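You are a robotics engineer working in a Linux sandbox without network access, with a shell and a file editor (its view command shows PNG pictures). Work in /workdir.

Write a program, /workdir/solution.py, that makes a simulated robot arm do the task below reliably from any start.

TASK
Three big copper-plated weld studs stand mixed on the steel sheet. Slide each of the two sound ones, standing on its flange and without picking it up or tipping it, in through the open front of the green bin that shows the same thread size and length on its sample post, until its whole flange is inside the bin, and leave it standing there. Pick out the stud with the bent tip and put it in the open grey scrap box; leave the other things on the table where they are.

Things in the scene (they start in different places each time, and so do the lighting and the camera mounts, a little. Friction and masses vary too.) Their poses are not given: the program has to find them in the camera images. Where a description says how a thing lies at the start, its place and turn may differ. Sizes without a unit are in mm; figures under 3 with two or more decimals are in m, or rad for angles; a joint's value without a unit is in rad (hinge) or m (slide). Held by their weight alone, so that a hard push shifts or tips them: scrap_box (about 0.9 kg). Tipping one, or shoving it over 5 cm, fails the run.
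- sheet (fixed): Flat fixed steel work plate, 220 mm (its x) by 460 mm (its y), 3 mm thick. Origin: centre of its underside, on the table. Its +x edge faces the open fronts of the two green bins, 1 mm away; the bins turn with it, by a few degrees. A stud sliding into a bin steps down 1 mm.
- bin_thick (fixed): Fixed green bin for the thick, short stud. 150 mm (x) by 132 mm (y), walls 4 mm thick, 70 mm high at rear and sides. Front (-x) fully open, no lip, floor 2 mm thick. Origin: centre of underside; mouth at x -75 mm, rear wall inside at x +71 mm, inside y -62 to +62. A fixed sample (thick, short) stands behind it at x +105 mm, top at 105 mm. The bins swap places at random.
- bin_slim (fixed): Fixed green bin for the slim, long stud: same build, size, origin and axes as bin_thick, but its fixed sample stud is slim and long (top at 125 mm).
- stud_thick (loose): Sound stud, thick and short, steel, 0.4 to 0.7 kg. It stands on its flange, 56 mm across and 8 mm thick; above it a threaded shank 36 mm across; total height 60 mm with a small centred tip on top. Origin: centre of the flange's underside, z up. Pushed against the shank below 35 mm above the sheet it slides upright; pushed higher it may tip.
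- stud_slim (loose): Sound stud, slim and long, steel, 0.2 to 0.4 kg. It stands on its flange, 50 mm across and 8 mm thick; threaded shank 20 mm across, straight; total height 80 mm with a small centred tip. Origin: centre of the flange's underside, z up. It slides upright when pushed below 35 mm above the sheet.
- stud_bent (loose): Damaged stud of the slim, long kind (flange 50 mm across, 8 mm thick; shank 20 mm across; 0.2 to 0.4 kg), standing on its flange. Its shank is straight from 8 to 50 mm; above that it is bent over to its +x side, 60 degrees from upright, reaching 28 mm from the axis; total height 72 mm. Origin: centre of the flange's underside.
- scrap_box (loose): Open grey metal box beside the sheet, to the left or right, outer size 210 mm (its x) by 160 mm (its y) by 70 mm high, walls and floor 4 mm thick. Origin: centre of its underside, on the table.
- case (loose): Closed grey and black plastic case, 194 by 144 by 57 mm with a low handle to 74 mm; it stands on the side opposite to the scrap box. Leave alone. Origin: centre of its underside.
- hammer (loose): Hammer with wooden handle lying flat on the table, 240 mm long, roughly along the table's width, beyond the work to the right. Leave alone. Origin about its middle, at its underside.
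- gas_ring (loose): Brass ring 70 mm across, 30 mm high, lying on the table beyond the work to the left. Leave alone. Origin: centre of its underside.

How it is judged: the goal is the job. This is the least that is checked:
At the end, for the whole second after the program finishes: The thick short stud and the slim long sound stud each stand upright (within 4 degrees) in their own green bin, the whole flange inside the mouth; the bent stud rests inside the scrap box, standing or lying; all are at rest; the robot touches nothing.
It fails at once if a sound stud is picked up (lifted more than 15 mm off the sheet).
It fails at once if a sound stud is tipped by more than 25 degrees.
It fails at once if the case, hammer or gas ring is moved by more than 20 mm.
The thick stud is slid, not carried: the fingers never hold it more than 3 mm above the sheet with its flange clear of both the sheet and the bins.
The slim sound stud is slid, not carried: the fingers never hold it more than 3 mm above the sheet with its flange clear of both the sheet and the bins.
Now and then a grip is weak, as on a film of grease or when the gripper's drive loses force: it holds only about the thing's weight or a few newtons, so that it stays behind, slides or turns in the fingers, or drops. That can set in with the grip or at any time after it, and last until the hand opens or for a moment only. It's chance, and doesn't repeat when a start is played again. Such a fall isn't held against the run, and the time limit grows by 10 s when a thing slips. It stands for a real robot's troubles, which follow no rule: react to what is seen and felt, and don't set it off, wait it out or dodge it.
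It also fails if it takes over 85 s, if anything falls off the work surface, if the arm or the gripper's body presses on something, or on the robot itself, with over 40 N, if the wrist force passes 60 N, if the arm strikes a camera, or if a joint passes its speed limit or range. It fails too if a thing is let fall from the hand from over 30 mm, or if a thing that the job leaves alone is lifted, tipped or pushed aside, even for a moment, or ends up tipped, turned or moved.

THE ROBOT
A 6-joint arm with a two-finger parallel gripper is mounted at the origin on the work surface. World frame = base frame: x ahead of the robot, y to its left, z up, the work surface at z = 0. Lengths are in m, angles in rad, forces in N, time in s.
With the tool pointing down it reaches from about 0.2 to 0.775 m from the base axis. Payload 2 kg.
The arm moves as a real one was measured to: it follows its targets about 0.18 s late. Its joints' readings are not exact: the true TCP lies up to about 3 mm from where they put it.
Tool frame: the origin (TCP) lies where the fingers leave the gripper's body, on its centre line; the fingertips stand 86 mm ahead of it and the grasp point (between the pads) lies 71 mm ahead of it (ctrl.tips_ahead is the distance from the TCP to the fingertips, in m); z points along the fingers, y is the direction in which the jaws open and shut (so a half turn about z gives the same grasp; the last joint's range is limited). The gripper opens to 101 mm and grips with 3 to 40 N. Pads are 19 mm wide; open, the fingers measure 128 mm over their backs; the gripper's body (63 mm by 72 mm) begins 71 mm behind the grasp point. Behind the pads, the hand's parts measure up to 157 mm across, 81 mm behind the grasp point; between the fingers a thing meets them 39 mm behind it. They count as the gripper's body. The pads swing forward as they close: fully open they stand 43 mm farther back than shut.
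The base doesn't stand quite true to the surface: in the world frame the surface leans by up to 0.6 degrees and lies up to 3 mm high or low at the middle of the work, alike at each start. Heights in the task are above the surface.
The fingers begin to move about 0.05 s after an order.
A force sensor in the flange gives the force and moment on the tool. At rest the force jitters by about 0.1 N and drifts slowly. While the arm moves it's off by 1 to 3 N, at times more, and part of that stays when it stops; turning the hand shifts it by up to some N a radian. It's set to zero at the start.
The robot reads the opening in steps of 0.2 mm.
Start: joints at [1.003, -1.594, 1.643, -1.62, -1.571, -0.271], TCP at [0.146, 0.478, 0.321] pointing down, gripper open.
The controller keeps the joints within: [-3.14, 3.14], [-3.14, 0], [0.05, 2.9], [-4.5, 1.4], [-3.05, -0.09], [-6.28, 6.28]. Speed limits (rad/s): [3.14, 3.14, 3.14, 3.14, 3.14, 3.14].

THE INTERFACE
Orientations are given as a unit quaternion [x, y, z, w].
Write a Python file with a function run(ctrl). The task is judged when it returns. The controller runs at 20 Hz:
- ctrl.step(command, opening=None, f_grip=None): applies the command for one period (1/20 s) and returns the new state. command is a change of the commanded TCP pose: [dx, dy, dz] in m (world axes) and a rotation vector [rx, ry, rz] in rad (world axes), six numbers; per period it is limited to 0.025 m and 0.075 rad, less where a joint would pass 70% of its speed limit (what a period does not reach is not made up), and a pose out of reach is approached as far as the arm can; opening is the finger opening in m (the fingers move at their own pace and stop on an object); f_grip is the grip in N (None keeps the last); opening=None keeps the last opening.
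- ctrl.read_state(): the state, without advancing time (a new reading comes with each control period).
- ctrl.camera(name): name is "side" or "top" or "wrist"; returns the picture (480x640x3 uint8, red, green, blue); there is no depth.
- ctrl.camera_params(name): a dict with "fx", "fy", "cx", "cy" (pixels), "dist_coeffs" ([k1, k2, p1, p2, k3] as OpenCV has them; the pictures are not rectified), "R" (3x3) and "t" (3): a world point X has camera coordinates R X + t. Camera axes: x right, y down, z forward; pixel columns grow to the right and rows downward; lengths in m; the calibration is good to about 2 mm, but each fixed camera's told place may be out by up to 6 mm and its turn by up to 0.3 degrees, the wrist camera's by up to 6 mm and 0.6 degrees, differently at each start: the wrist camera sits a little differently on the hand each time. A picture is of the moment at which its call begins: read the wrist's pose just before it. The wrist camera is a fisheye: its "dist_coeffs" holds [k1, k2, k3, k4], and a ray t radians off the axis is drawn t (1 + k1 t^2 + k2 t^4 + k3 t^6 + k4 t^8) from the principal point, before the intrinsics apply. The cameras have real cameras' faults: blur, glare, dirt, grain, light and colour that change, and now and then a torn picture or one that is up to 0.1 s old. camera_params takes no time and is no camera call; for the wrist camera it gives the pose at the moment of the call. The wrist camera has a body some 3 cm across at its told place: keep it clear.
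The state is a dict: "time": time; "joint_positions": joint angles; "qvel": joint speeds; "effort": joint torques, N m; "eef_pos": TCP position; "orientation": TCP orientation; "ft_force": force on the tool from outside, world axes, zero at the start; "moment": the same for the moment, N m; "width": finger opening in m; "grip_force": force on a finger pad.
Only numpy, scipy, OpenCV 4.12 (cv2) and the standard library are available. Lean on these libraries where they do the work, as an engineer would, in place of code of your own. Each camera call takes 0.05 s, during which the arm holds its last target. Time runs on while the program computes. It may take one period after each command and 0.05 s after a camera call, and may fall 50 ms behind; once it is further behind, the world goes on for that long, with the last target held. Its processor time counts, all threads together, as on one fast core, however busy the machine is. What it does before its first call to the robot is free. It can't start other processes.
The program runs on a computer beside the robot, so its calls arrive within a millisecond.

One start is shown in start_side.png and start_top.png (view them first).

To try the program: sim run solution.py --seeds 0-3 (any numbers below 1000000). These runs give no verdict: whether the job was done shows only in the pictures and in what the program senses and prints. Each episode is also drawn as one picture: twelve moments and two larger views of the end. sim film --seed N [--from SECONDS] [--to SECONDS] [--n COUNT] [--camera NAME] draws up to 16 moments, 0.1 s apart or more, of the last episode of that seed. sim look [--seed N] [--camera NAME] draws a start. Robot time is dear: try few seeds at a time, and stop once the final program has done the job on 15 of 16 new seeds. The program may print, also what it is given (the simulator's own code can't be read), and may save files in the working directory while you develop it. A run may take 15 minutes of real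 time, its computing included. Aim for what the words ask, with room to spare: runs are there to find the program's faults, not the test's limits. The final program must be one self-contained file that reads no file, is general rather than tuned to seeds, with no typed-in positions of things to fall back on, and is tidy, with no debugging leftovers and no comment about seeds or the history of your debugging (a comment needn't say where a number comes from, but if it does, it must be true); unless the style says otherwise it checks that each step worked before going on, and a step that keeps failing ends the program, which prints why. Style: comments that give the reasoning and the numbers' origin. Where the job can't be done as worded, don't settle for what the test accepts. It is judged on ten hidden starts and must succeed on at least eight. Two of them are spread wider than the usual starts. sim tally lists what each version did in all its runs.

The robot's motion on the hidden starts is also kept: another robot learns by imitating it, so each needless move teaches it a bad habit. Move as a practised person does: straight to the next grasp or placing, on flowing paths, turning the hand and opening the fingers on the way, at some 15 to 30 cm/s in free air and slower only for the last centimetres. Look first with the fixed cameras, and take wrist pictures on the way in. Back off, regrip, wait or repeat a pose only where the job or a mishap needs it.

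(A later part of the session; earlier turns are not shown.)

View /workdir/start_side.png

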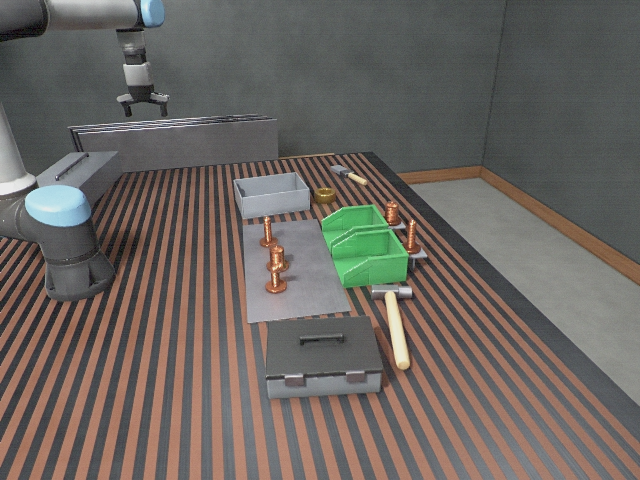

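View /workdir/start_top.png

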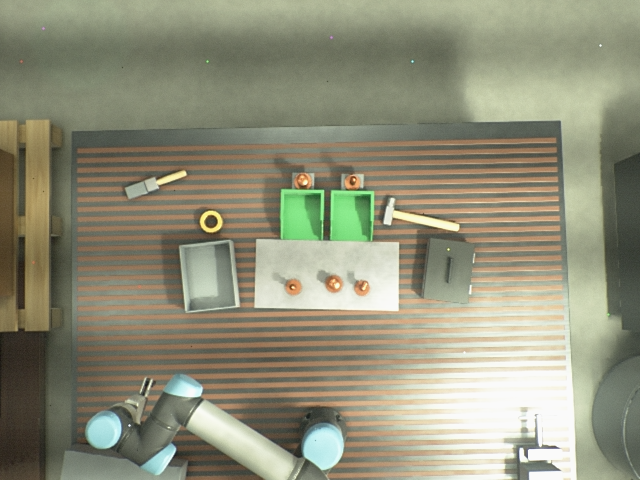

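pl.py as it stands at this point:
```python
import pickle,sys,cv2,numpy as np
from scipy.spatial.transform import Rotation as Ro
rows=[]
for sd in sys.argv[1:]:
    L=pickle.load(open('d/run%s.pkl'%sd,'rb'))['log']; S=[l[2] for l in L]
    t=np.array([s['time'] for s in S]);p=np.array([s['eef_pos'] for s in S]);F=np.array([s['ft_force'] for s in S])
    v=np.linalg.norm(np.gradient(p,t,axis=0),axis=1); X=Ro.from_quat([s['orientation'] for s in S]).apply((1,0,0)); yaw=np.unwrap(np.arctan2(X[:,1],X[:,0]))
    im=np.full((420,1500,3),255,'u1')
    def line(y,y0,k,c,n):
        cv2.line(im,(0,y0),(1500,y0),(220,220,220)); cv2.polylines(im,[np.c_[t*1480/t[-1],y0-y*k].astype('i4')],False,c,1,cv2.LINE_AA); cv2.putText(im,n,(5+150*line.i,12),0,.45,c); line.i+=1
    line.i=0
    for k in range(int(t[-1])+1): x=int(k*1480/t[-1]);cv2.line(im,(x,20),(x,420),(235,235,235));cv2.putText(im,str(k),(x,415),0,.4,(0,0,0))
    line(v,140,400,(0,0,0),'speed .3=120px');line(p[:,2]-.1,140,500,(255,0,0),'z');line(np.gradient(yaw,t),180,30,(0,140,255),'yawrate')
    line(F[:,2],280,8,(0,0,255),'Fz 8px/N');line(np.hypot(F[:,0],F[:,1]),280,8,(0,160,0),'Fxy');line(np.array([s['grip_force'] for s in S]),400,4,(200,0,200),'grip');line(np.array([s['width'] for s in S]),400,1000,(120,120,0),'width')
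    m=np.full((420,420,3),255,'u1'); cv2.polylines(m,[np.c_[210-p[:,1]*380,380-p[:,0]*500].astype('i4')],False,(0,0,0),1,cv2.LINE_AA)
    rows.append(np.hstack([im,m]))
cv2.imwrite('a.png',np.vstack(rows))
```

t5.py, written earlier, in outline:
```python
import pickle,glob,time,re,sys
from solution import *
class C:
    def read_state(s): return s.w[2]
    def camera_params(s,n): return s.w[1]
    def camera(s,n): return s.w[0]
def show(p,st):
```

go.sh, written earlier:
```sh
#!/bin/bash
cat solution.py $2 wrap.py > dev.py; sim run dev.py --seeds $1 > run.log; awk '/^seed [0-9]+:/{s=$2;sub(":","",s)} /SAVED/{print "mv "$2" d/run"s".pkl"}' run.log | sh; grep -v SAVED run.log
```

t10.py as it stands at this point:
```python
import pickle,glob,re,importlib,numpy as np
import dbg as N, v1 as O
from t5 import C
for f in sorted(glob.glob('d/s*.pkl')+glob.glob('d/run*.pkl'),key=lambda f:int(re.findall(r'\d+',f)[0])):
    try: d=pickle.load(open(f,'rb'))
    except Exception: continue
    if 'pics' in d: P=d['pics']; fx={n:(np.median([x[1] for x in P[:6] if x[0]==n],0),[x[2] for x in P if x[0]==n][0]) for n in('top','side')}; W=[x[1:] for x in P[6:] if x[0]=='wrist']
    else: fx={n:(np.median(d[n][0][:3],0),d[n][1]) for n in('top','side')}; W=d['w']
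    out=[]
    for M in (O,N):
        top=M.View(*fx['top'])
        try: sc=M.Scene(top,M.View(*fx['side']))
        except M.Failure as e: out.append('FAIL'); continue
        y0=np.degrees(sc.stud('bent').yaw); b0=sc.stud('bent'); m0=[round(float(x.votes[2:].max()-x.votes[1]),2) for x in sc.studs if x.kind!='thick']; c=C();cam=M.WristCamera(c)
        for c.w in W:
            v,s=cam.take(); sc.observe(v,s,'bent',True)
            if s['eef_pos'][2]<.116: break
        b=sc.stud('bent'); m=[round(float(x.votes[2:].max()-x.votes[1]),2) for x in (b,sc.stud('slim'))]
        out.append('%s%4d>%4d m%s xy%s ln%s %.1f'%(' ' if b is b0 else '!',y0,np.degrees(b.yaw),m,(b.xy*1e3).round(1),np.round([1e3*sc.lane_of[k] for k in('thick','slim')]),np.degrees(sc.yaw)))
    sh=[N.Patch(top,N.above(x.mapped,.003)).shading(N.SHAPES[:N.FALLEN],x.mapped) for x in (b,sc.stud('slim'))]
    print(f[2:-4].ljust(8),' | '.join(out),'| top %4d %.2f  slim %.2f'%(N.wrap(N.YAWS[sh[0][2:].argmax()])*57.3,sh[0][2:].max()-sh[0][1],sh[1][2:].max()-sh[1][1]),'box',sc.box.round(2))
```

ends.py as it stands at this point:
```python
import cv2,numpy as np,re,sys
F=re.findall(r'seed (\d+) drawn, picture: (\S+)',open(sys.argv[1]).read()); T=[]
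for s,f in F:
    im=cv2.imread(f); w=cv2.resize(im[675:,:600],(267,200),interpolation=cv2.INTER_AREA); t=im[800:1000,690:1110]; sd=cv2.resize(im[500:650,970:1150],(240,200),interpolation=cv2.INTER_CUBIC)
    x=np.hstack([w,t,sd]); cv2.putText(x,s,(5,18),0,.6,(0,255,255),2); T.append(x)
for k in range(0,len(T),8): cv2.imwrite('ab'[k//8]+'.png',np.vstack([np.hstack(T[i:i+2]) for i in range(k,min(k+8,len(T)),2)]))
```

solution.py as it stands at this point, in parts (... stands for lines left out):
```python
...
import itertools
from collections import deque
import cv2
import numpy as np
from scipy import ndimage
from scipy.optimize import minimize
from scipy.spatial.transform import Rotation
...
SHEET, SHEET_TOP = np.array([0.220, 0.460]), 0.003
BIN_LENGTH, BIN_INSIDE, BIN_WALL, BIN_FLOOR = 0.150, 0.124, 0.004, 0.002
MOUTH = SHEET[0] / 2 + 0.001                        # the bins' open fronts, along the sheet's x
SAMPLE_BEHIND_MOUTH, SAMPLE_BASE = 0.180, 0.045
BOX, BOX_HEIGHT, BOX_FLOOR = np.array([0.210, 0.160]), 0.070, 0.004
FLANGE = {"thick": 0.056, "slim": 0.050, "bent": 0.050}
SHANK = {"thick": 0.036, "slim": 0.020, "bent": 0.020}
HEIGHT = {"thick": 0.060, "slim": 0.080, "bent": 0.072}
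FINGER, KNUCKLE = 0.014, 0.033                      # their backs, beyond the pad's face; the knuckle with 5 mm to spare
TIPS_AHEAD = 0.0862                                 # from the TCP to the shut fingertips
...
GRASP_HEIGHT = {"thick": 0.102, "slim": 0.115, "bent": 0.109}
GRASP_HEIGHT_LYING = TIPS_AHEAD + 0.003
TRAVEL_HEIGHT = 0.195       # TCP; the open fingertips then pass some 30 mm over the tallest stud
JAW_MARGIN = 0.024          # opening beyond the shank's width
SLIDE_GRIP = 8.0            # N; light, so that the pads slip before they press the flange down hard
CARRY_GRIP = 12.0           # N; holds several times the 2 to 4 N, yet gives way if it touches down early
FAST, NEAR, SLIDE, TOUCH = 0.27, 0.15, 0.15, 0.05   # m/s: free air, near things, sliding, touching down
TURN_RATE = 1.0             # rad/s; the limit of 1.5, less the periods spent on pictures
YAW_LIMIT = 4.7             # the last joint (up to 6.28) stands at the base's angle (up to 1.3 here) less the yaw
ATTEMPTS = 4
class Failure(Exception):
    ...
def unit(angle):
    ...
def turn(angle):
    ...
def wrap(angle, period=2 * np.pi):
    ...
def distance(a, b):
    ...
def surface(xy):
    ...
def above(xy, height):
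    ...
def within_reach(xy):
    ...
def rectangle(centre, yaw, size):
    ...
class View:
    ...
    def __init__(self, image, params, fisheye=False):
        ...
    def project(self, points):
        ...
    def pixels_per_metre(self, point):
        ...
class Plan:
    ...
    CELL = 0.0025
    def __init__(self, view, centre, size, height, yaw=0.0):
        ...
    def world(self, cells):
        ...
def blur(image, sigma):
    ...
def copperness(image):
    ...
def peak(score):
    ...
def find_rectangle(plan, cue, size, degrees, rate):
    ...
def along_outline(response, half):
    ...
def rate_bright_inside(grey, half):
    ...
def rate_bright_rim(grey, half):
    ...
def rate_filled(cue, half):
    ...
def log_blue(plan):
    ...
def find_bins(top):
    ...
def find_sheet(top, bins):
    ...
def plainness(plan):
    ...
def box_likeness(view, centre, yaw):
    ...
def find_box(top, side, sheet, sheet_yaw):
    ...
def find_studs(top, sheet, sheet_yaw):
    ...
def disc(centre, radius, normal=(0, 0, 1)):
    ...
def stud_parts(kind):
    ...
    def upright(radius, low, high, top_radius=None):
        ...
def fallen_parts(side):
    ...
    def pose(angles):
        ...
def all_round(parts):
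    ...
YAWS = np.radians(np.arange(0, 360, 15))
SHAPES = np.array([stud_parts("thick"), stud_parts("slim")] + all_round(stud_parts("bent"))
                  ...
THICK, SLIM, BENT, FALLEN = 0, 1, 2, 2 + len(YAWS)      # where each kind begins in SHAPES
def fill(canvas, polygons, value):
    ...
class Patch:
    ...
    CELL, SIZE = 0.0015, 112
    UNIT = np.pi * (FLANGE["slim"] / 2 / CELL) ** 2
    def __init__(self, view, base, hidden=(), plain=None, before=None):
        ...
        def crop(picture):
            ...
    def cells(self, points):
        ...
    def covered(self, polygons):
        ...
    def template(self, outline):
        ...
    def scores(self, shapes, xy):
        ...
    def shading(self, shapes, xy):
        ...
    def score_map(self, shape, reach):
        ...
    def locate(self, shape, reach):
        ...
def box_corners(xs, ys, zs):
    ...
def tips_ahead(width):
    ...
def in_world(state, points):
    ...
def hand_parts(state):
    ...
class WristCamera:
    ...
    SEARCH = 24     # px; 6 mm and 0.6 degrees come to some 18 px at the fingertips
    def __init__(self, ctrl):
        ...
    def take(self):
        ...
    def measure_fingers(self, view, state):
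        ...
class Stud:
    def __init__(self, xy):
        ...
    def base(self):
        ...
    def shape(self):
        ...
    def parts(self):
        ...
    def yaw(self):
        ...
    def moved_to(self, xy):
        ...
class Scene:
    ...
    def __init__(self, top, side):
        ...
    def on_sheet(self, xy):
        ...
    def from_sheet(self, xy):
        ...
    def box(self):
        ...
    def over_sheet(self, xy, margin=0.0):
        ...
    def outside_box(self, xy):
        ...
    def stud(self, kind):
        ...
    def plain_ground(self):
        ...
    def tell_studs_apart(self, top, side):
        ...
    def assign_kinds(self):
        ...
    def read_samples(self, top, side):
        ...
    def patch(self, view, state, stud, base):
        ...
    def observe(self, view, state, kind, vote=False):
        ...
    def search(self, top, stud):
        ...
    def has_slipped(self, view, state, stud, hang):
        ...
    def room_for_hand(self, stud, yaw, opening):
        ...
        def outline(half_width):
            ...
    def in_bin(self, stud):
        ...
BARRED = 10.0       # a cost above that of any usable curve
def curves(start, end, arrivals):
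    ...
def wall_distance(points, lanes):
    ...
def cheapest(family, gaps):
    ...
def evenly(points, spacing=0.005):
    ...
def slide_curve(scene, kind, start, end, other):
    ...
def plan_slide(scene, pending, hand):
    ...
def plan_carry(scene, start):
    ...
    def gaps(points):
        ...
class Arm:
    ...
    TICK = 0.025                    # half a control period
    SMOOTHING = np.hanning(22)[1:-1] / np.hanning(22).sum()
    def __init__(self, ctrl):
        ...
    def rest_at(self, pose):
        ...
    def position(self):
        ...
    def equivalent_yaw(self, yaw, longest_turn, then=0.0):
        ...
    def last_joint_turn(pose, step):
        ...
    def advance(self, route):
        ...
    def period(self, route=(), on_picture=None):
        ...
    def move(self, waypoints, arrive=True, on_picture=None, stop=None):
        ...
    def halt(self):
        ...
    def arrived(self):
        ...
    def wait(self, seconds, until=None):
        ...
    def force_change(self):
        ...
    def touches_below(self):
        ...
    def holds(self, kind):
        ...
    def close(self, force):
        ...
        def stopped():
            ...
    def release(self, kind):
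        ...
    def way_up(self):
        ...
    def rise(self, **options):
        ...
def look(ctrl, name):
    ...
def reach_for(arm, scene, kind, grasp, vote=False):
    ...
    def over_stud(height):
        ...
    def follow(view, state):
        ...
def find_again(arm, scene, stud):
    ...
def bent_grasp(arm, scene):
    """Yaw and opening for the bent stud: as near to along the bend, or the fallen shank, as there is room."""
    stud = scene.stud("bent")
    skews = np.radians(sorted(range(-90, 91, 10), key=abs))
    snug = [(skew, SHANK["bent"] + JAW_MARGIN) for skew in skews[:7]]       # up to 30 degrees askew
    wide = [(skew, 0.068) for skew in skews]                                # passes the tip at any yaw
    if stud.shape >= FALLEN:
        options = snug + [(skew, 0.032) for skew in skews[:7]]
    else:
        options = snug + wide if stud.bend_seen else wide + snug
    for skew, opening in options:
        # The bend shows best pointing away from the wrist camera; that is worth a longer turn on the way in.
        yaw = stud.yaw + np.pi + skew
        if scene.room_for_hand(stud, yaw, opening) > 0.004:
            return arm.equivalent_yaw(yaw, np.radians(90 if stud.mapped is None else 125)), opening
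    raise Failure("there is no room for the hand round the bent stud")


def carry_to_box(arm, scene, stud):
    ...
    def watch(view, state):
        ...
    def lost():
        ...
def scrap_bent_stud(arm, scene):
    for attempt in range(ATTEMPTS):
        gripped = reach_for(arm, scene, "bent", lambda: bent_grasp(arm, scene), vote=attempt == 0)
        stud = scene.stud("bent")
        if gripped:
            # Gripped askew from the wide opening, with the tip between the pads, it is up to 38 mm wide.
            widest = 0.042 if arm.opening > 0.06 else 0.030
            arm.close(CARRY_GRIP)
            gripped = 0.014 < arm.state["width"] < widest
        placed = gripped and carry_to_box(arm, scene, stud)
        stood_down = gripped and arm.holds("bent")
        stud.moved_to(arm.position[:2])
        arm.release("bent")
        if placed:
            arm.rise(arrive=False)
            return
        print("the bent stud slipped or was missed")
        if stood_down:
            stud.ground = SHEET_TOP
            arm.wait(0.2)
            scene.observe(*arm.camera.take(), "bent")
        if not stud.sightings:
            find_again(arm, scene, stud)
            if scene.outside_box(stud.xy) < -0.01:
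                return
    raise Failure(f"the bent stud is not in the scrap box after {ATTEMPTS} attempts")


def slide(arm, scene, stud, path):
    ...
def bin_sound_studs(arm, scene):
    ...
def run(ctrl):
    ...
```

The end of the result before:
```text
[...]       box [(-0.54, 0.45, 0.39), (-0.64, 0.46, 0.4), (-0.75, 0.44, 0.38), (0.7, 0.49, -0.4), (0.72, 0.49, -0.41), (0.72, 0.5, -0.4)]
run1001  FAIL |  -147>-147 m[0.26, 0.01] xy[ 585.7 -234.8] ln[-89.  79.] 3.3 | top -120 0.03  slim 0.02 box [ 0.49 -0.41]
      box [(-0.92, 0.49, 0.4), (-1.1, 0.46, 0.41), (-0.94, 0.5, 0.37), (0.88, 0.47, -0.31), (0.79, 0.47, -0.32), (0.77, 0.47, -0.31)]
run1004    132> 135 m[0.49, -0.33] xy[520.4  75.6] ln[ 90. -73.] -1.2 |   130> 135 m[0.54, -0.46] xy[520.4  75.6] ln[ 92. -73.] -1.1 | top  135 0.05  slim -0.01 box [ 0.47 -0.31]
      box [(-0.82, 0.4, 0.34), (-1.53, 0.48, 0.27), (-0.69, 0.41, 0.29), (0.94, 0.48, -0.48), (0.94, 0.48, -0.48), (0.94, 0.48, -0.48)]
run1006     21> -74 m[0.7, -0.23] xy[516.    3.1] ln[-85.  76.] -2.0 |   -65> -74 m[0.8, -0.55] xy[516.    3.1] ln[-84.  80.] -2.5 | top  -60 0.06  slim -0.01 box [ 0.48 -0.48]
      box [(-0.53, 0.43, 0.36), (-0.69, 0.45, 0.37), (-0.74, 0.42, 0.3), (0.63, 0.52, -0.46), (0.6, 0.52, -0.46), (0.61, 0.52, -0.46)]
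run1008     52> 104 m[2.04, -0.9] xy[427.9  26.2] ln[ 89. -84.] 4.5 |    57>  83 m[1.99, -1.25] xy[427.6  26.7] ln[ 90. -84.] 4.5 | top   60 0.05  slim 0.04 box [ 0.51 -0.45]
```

```bash
cd /workdir; python3 - <<'E'
s=open('solution.py').read()
def rep(a,b,n=1):
    global s
    assert s.count(a)==n,a
    s=s.replace(a,b)
def cut(a,b,new):
    global s
    i=s.index(a); j=s.index(b,i); s=s[:i]+new+s[j:]
cut("    skews = np.radians(sorted","    for skew, opening in options",'''    # The wide opening passes the tip, 28 mm from the axis, at any yaw; narrower ones up to 30 degrees askew.
    wide, snug, tight = 0.064, SHANK["bent"] + JAW_MARGIN, 0.032
    options = [(np.radians(degrees), opening) for degrees in sorted(range(-90, 91, 10), key=abs)
               for opening in ((wide, snug) if stud.shape < FALLEN else (snug, tight))
               if opening == wide or abs(degrees) <= 30]
    if not stud.bend_seen:
        options.sort(key=lambda option: option[1] != wide)
''')
rep('''            # Gripped askew from the wide opening, with the tip between the pads, it is up to 38 mm wide.
            widest = 0.042 if arm.opening > 0.06 else 0.030
            arm.close(CARRY_GRIP)
            gripped = 0.014 < arm.state["width"] < widest
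''','''            arm.close(CARRY_GRIP)
            gripped = 0.014 < arm.state["width"] < 0.041        # 38 mm if the tip is between the pads
''')
open('solution.py','w').write(s)
import pickle
k=lambda sd:'%.5f'%(-pickle.load(open('d/run%d.pkl'%sd,'rb'))['pics'][0][2]['t'][0])
h=open('hook.py').read(); h=h[:h.rindex('MODES=')]
open('hook.py','w').write(h+"MODES=%r\n"%{k(1006):('drop',0,.07,4,.016)})
E
python3 t8.py | head -3; ./go.sh 1001; ./go.sh 1008; ./go.sh 1006 hook.py; python3 pl.py 1001 1008 1006
```

View /workdir/a.png

```text
{'direct': 500, 'park': 0, 'fail': 0} max time 0.039408114999998745 bent openings (array([0.044, 0.064]), array([ 24, 476]))
[[6.200e+00 5.000e+00 2.550e+01 1.650e+01 0.000e+00]
 [1.220e+01 9.200e+00 3.260e+01 3.110e+01 1.000e-01]
seed 1001: ran (22.87 s, 0.33 s of it while the program computed)
  peaks (forces smoothed over 0.04 s; joint_speed as a share of its limit): {'wrist_N': 7.48, 'joint_speed': 0.36}
  printed:
    5.27 reach_for (True, 'bent', [0.063, -0.182], 'n', 5, 'spread', [0.8, 0.9], 'yaw', 28, 'shape', 16, 'cal', 24, 'bentvote', [-1.08, 0.65])
    8.22 carry_to_box (True, 0.0203)
    11.42 reach_for (True, 'slim', [-0.013, 0.019], 'n', 5, 'spread', [1.0, 1.6], 'yaw', 113, 'shape', 1, 'cal', 24, 'bentvote', [-1.08, 0.65])
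    13.82 slide (None, 0.0194, 205)
    14.37 in_bin slim [65.9 -1.8] 2
    16.97 reach_for (True, 'thick', [-0.007, 0.127], 'n', 5, 'spread', [1.1, 0.4], 'yaw', 21, 'shape', 0, 'cal', 24, 'bentvote', [-1.08, 0.65])
    20.32 slide (None, 0.0355, 325)
    20.92 in_bin thick [64.2 -1.7] 2
    done: the bent stud is in the scrap box and both sound studs stand in their bins
    held 2.0/0.65 2.8/0.65 2.5/0.68 2.4/0.69 3.7/0.58
seed 1001 drawn, picture: /workdir/pics/film_75_1001.png
1 run
seed 1008: ran (23.92 s, 0.17 s of it while the program computed)
  peaks (forces smoothed over 0.04 s; joint_speed as a share of its limit): {'wrist_N': 5.63, 'joint_speed': 0.43}
  printed:
    4.12 reach_for (True, 'bent', [-0.035, 0.084], 'n', 5, 'spread', [0.9, 1.8], 'yaw', 60, 'shape', 6, 'cal', 20, 'bentvote', [1.89, 0.31])
    7.92 carry_to_box (True, 0.0203)
    11.68 reach_for (True, 'slim', [0.064, 0.083], 'n', 5, 'spread', [0.3, 1.3], 'yaw', -13, 'shape', 1, 'cal', 24, 'bentvote', [1.89, 0.31])
    14.88 slide (None, 0.0194, 260)
    15.43 in_bin slim [65.6  3.9] 2
    18.02 reach_for (True, 'thick', [0.003, -0.137], 'n', 5, 'spread', [1.2, 0.3], 'yaw', 166, 'shape', 0, 'cal', 24, 'bentvote', [1.89, 0.31])
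    21.43 slide (None, 0.0355, 325)
    22.02 in_bin thick [65.9 -3.4] 2
    done: the bent stud is in the scrap box and both sound studs stand in their bins
    held 2.0/0.59 2.1/0.59 2.0/0.59 1.7/0.58 1.6/0.58 1.8/0.58 2.1/0.58 2.2/0.55 2.6/0.45
seed 1008 drawn, picture: /workdir/pics/film_76_1008.png
1 run
seed 1006: ran (28.93 s, 0.43 s of it while the program computed)
  peaks (forces smoothed over 0.04 s; joint_speed as a share of its limit): {'wrist_N': 14.25, 'joint_speed': 0.35}
  printed:
    4.34 reach_for (True, 'bent', [0.012, 0.106], 'n', 5, 'spread', [0.6, 1.4], 'yaw', 106, 'shape', 21, 'cal', 24, 'bentvote', [-0.26, 0.33])
    FAULT 7.04 [-0.099 -0.329  0.076]
    7.64 carry_to_box (np.False_, 0.005)
    the bent stud slipped or was missed
    looking for the bent stud
    10.43 find_again (array([ 0.432, -0.382]), 21, np.float64(0.1))
    12.82 reach_for (True, 'bent', [-0.057, -0.282], 'n', 0, 'spread', None, 'yaw', 95, 'shape', 21, 'cal', 24, 'bentvote', [-0.26, -8.38])
    15.68 carry_to_box (np.True_, 0.0194)
    18.57 reach_for (True, 'thick', [0.02, -0.093], 'n', 5, 'spread', [0.2, 1.1], 'yaw', 89, 'shape', 0, 'cal', 24, 'bentvote', [-0.26, -8.38])
    20.68 slide (None, 0.0355, 165)
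    21.23 in_bin thick [66.9 -2. ] 2
    23.43 reach_for (True, 'slim', [-0.058, -0.061], 'n', 5, 'spread', [0.7, 0.5], 'yaw', 126, 'shape', 1, 'cal', 24, 'bentvote', [-0.26, -8.38])
    26.38 slide (None, 0.0194, 290)
    26.93 in_bin slim [63.3 -0.5] 2
    done: the bent stud is in the scrap box and both sound studs stand in their bins
    held 2.0/0.69 1.9/0.69 1.9/0.69 2.0/0.69
seed 1006 drawn, picture: /workdir/pics/film_77_1006.png
1 run
```

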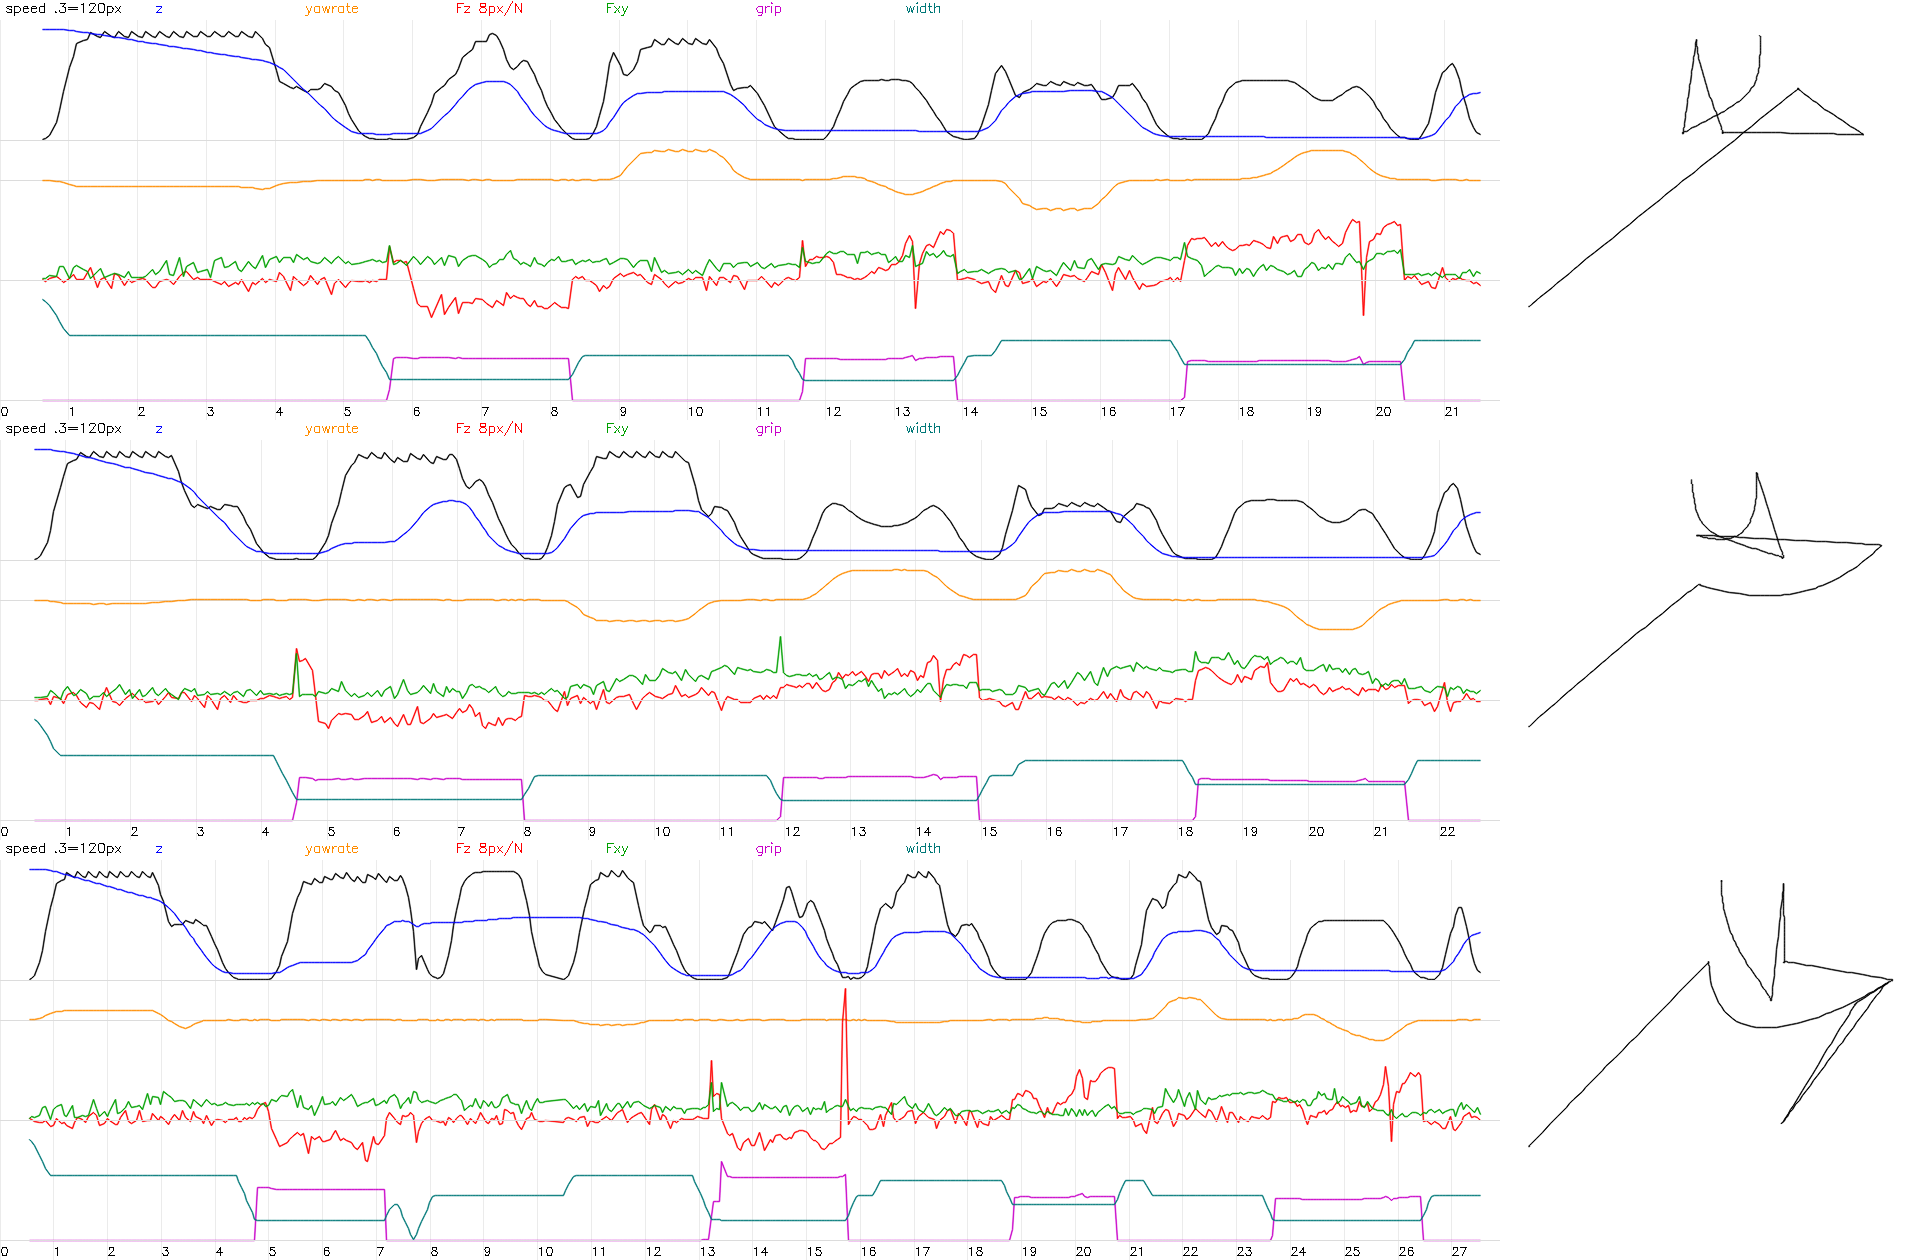

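```bash
cd /workdir; cat > t12.py <<'E'
import pickle,glob,re,sys
from solution import *
from t5 import C
for f in sorted(glob.glob('d/run*.pkl'),key=lambda f:int(re.findall(r'\d+',f)[0])):
    try: P=pickle.load(open(f,'rb'))['pics']
    except Exception: continue
    sc=Scene(*[View(np.median([x[1] for x in P[:6] if x[0]==n],0),[x[2] for x in P if x[0]==n][0]) for n in('top','side')])
    b,sl=sc.stud('bent'),sc.stud('slim'); m=lambda s:float(s.votes[BENT:].max()-s.votes[SLIM])
    c=C();cam=WristCamera(c);lead=[m(b)-m(sl)];first=True;fr=[];p0=(m(b),m(sl))
    for x in P[6:]:
        if x[0]!='wrist': continue
        c.w=x[1:];v,s=cam.take()
        if first:
            sc.observe(v,s,'bent',True); lead.append(m(b)-m(sl)); first=s['eef_pos'][2]>.116
            if not first: b.moved_to(sc.box)
        elif distance(s['eef_pos'],sl.xy)<.02 and s['width']>.04 and len(fr)<7:
            p=sc.patch(v,s,sl,sl.base); k,xy=p.locate(SHAPES[SLIM],.01); q=p.scores(SHAPES[:FALLEN],xy)
            if k>.4: fr.append(round(float(q[BENT:].max()-q[SLIM]),2))
    print(f[2:-4].ljust(8),'prior %.2f %.2f'%p0,'least lead %.2f final %.2f'%(min(lead),lead[-1]),'slim close up:',fr)
E
python3 t12.py
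```

```text
run0     prior 0.05 -0.18 least lead 0.24 final 1.73 slim close up: []
run1     prior 0.22 -0.16 least lead 0.38 final 3.73 slim close up: []
run2     prior 0.15 -0.10 least lead 0.24 final 2.07 slim close up: []
run3     prior 0.19 -0.01 least lead 0.19 final 1.39 slim close up: [-0.06, -0.08, -0.08, -0.08, -0.08]
run4     prior 0.09 -0.11 least lead 0.20 final 1.30 slim close up: []
run8     prior 0.20 -0.02 least lead 0.22 final 2.77 slim close up: []
run9     prior 0.24 -0.12 least lead 0.36 final 0.83 slim close up: [0.01, 0.01]
run10    prior 0.11 -0.27 least lead 0.39 final 0.83 slim close up: [-0.05, -0.05, -0.07, -0.07]
run1001  prior 0.26 0.01 least lead 0.25 final 1.73 slim close up: [-0.07, -0.07, -0.06, -0.06]
run1004  prior 0.18 -0.03 least lead 0.21 final 1.00 slim close up: [-0.06, -0.07, -0.07, -0.07, -0.07]
run1006  prior 0.02 -0.26 least lead 0.28 final 0.59 slim close up: []
run1008  prior 0.14 -0.10 least lead 0.24 final 1.58 slim close up: [-0.03, -0.05, -0.09, -0.08, -0.07]
```

```bash
cd /workdir; md5sum solution.py; sim run solution.py --seeds 2000-2015 > final.log; grep -v -e drawn -e printed: final.log | sed 's/(forces.*limit)//'; sed -i 's/^for k in range/T+=[T[0]*0]*(len(T)%2)\nfor k in range/' ends.py; rm -f a.png b.png; python3 ends.py final.log
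```

View /workdir/a.png

View /workdir/b.png

```text
dd94299167f3490c3c41cf05535ada3c  solution.py
seed 2000: ran (21.45 s, 0.2 s of it while the program computed)
  peaks : {'wrist_N': 7.57, 'joint_speed': 0.38}
    done: the bent stud is in the scrap box and both sound studs stand in their bins
seed 2001: ran (23.75 s, 0.25 s of it while the program computed)
  peaks : {'wrist_N': 7.02, 'joint_speed': 0.43}
    done: the bent stud is in the scrap box and both sound studs stand in their bins
seed 2002: ran (22.75 s, 0.25 s of it while the program computed)
  peaks : {'wrist_N': 8.61, 'joint_speed': 0.4}
    done: the bent stud is in the scrap box and both sound studs stand in their bins
seed 2003: ran (25.01 s, 0.26 s of it while the program computed)
  peaks : {'wrist_N': 8.45, 'joint_speed': 0.47}
    done: the bent stud is in the scrap box and both sound studs stand in their bins
seed 2004: ran (20.16 s, 0.21 s of it while the program computed)
  peaks : {'wrist_N': 7.72, 'joint_speed': 0.36}
    done: the bent stud is in the scrap box and both sound studs stand in their bins
seed 2005: ran (23.0 s, 0.25 s of it while the program computed)
  peaks : {'wrist_N': 6.54, 'joint_speed': 0.37}
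    done: the bent stud is in the scrap box and both sound studs stand in their bins
seed 2006: ran (23.04 s, 0.24 s of it while the program computed)
  peaks : {'wrist_N': 7.68, 'joint_speed': 0.37}
    done: the bent stud is in the scrap box and both sound studs stand in their bins
seed 2007: ran (21.69 s, 0.24 s of it while the program computed)
  peaks : {'wrist_N': 7.46, 'joint_speed': 0.47}
    done: the bent stud is in the scrap box and both sound studs stand in their bins
seed 2008: ran (21.6 s, 0.2 s of it while the program computed)
  peaks : {'wrist_N': 16.69, 'joint_speed': 0.42}
    done: the bent stud is in the scrap box and both sound studs stand in their bins
seed 2009: ran (18.7 s, 0.2 s of it while the program computed)
  peaks : {'wrist_N': 11.26, 'joint_speed': 0.37}
    done: the bent stud is in the scrap box and both sound studs stand in their bins
seed 2010: ran (22.44 s, 0.24 s of it while the program computed)
  peaks : {'wrist_N': 8.45, 'joint_speed': 0.48}
    done: the bent stud is in the scrap box and both sound studs stand in their bins
seed 2011: ran (21.18 s, 0.13 s of it while the program computed)
  peaks : {'wrist_N': 8.04, 'joint_speed': 0.47}
    done: the bent stud is in the scrap box and both sound studs stand in their bins
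seed 2012: ran (22.11 s, 0.21 s of it while the program computed)
  peaks : {'wrist_N': 6.95, 'joint_speed': 0.41}
    done: the bent stud is in the scrap box and both sound studs stand in their bins
seed 2013: ran (20.87 s, 0.22 s of it while the program computed)
  peaks : {'wrist_N': 7.2, 'joint_speed': 0.49}
    done: the bent stud is in the scrap box and both sound studs stand in their bins
seed 2014: ran (21.97 s, 0.22 s of it while the program computed)
  peaks : {'wrist_N': 7.59, 'joint_speed': 0.43}
    done: the bent stud is in the scrap box and both sound studs stand in their bins
seed 2015: ran (14.05 s, 0.25 s of it while the program computed)
  peaks : {'wrist_N': 31.7, 'joint_speed': 0.25}
    the bent stud slipped or was missed
    the bent stud slipped or was missed
    the bent stud slipped or was missed
    the bent stud slipped or was missed
    stopped: the bent stud is not in the scrap box after 4 attempts
16 run
```

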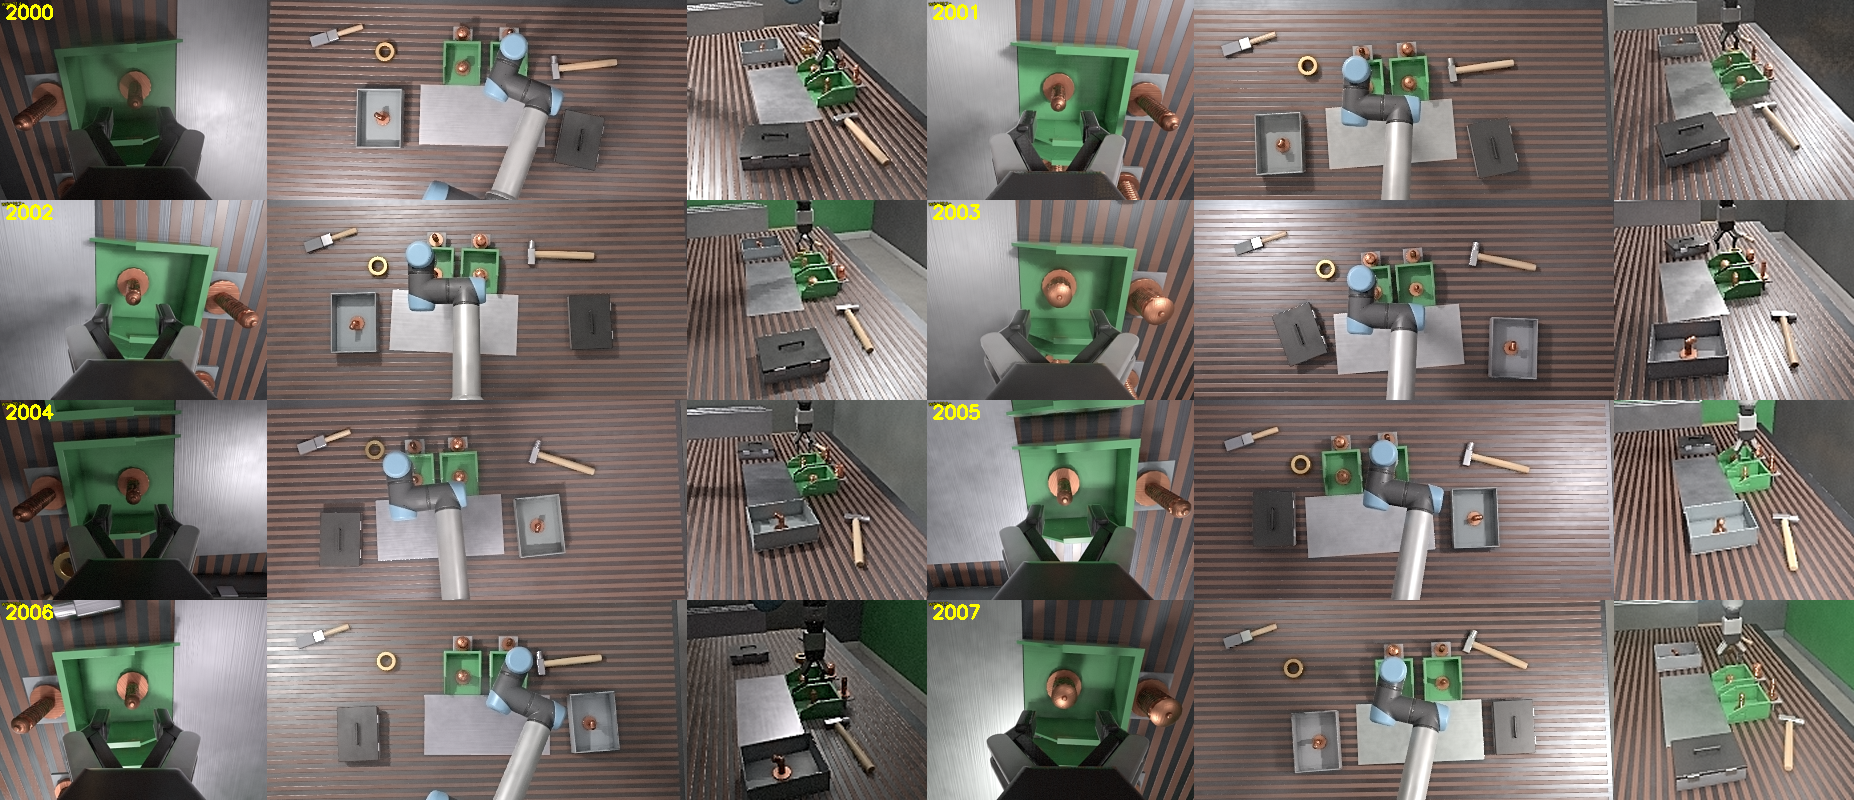

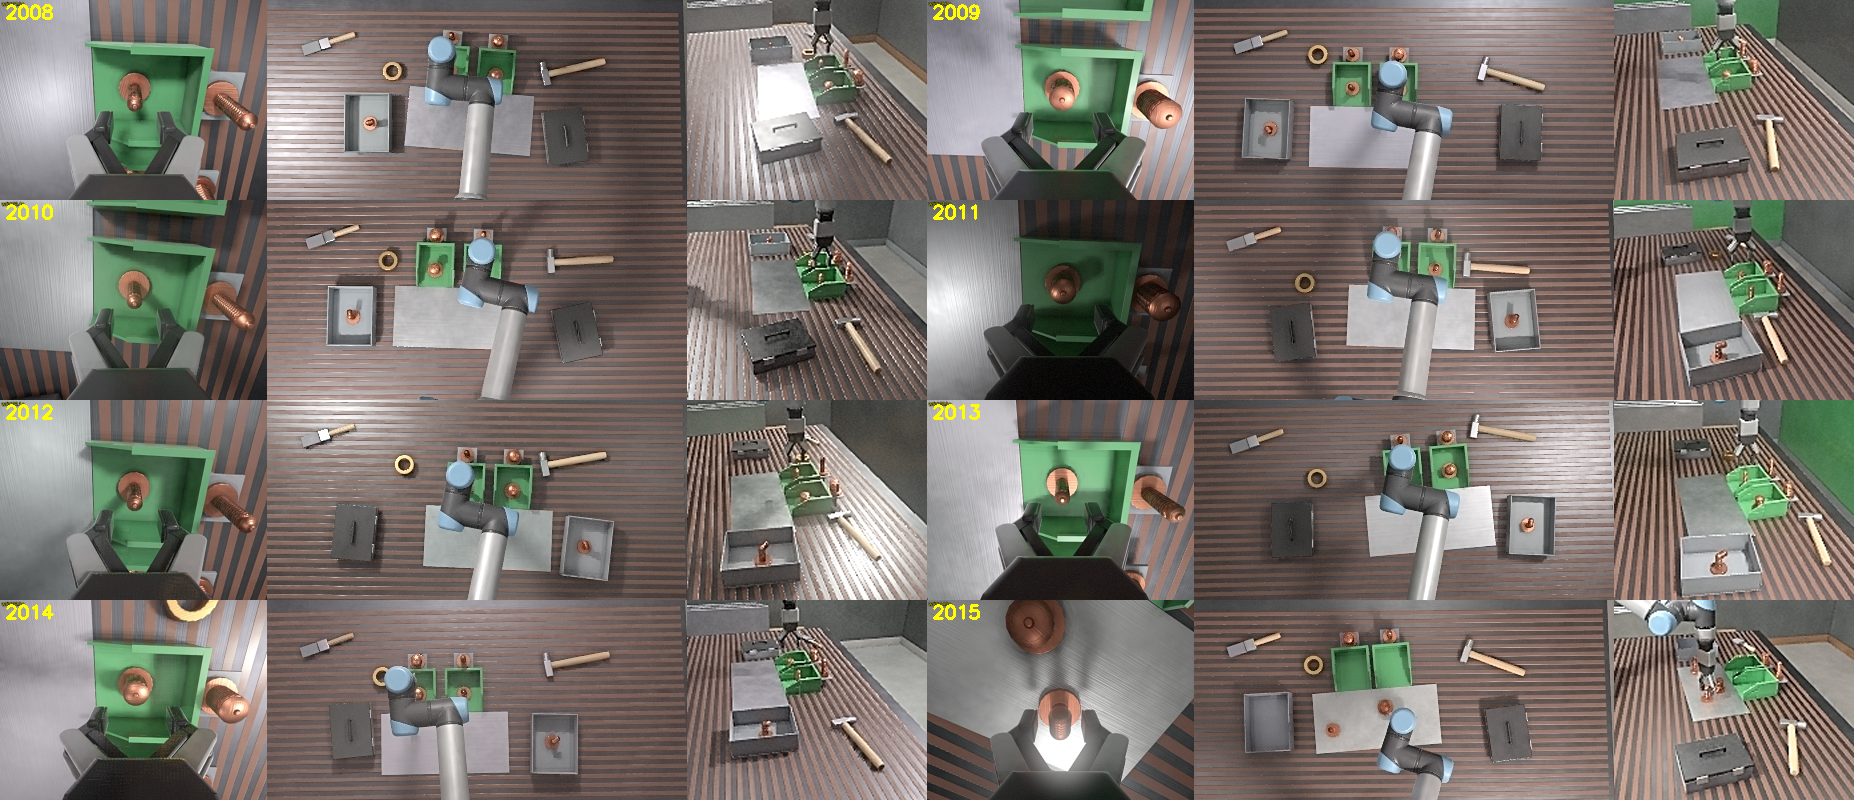

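```bash
cd /workdir; sim film --seed 2015 --from 4.5 --to 9 --n 16 --camera wrist; sim tally | tail -20; md5sum solution.py; grep -n -i -E "seed|debug|DBG|open\(|pickle" solution.py; ls -t pics | head -1
```

View /workdir/pics/part_3_2015.png

```text
picture: /workdir/pics/part_3_2015.png
versions 1-2: 22 runs
version 3, ex1.py: 4 runs, on seeds 20-23; peak wrist force 18 N, highest fall 0 mm, largest shift of a thing to be left alone 0 mm
version 4, dev.py: 3 runs, on seeds 0-2; peak wrist force 6 N, highest fall 0 mm, largest shift of a thing to be left alone 0 mm
version 5, dev.py: 8 runs, on seeds 3-10; peak wrist force 31 N, highest fall 0 mm, largest shift of a thing to be left alone 0 mm
version 6, dev.py: 5 runs, on seeds 5-9; peak wrist force 64 N, highest fall 70 mm, largest shift of a thing to be left alone 0 mm
version 7, dev.py: 5 runs, on seeds 5-9; peak wrist force 8 N, highest fall 57 mm, largest shift of a thing to be left alone 0 mm
version 8, dev.py: 5 runs, on seeds 0-4; peak wrist force 9 N, highest fall 67 mm, largest shift of a thing to be left alone 0 mm
version 9, dev.py: 2 runs, on seeds 8-9; peak wrist force 22 N, highest fall 4 mm, largest shift of a thing to be left alone 0 mm
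version 10, solution.py: 16 runs, on seeds 1000-1015; peak wrist force 33 N, highest fall 0 mm, largest shift of a thing to be left alone 0 mm
version 11, dev.py: 4 runs, on seeds 1001,1004,1006,1008; peak wrist force 33 N, highest fall 0 mm, largest shift of a thing to be left alone 0 mm
version 12, dev.py: 2 runs, on seeds 1001,1008; peak wrist force 8 N, highest fall 0 mm, largest shift of a thing to be left alone 0 mm
version 13, dev.py: 1 runs, on seeds 1006; peak wrist force 14 N, highest fall 78 mm, largest shift of a thing to be left alone 0 mm
version 14, solution.py as it stands: 16 runs, on seeds 2000-2015; peak wrist force 32 N, highest fall 0 mm, largest shift of a thing to be left alone 0 mm
dd94299167f3490c3c41cf05535ada3c  solution.py
part_3_2015.png
```

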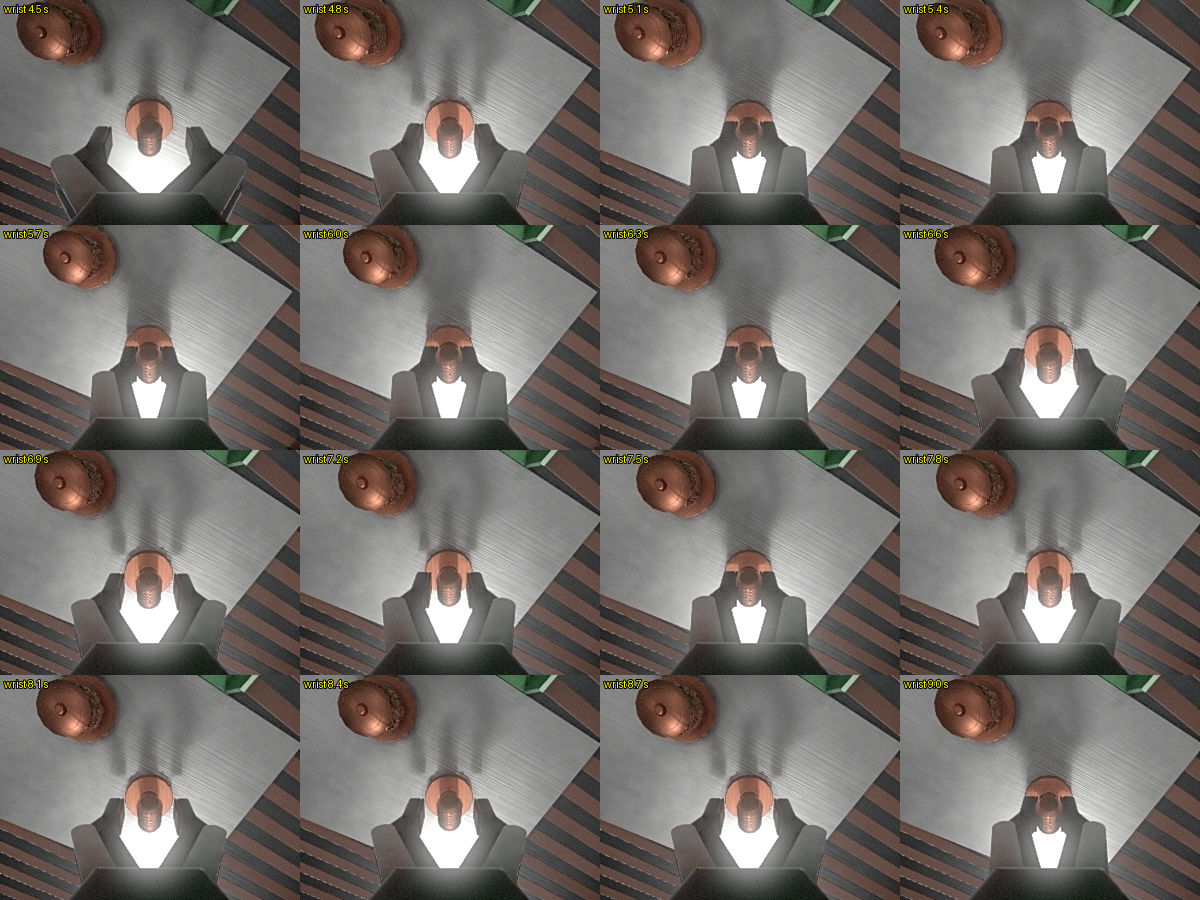

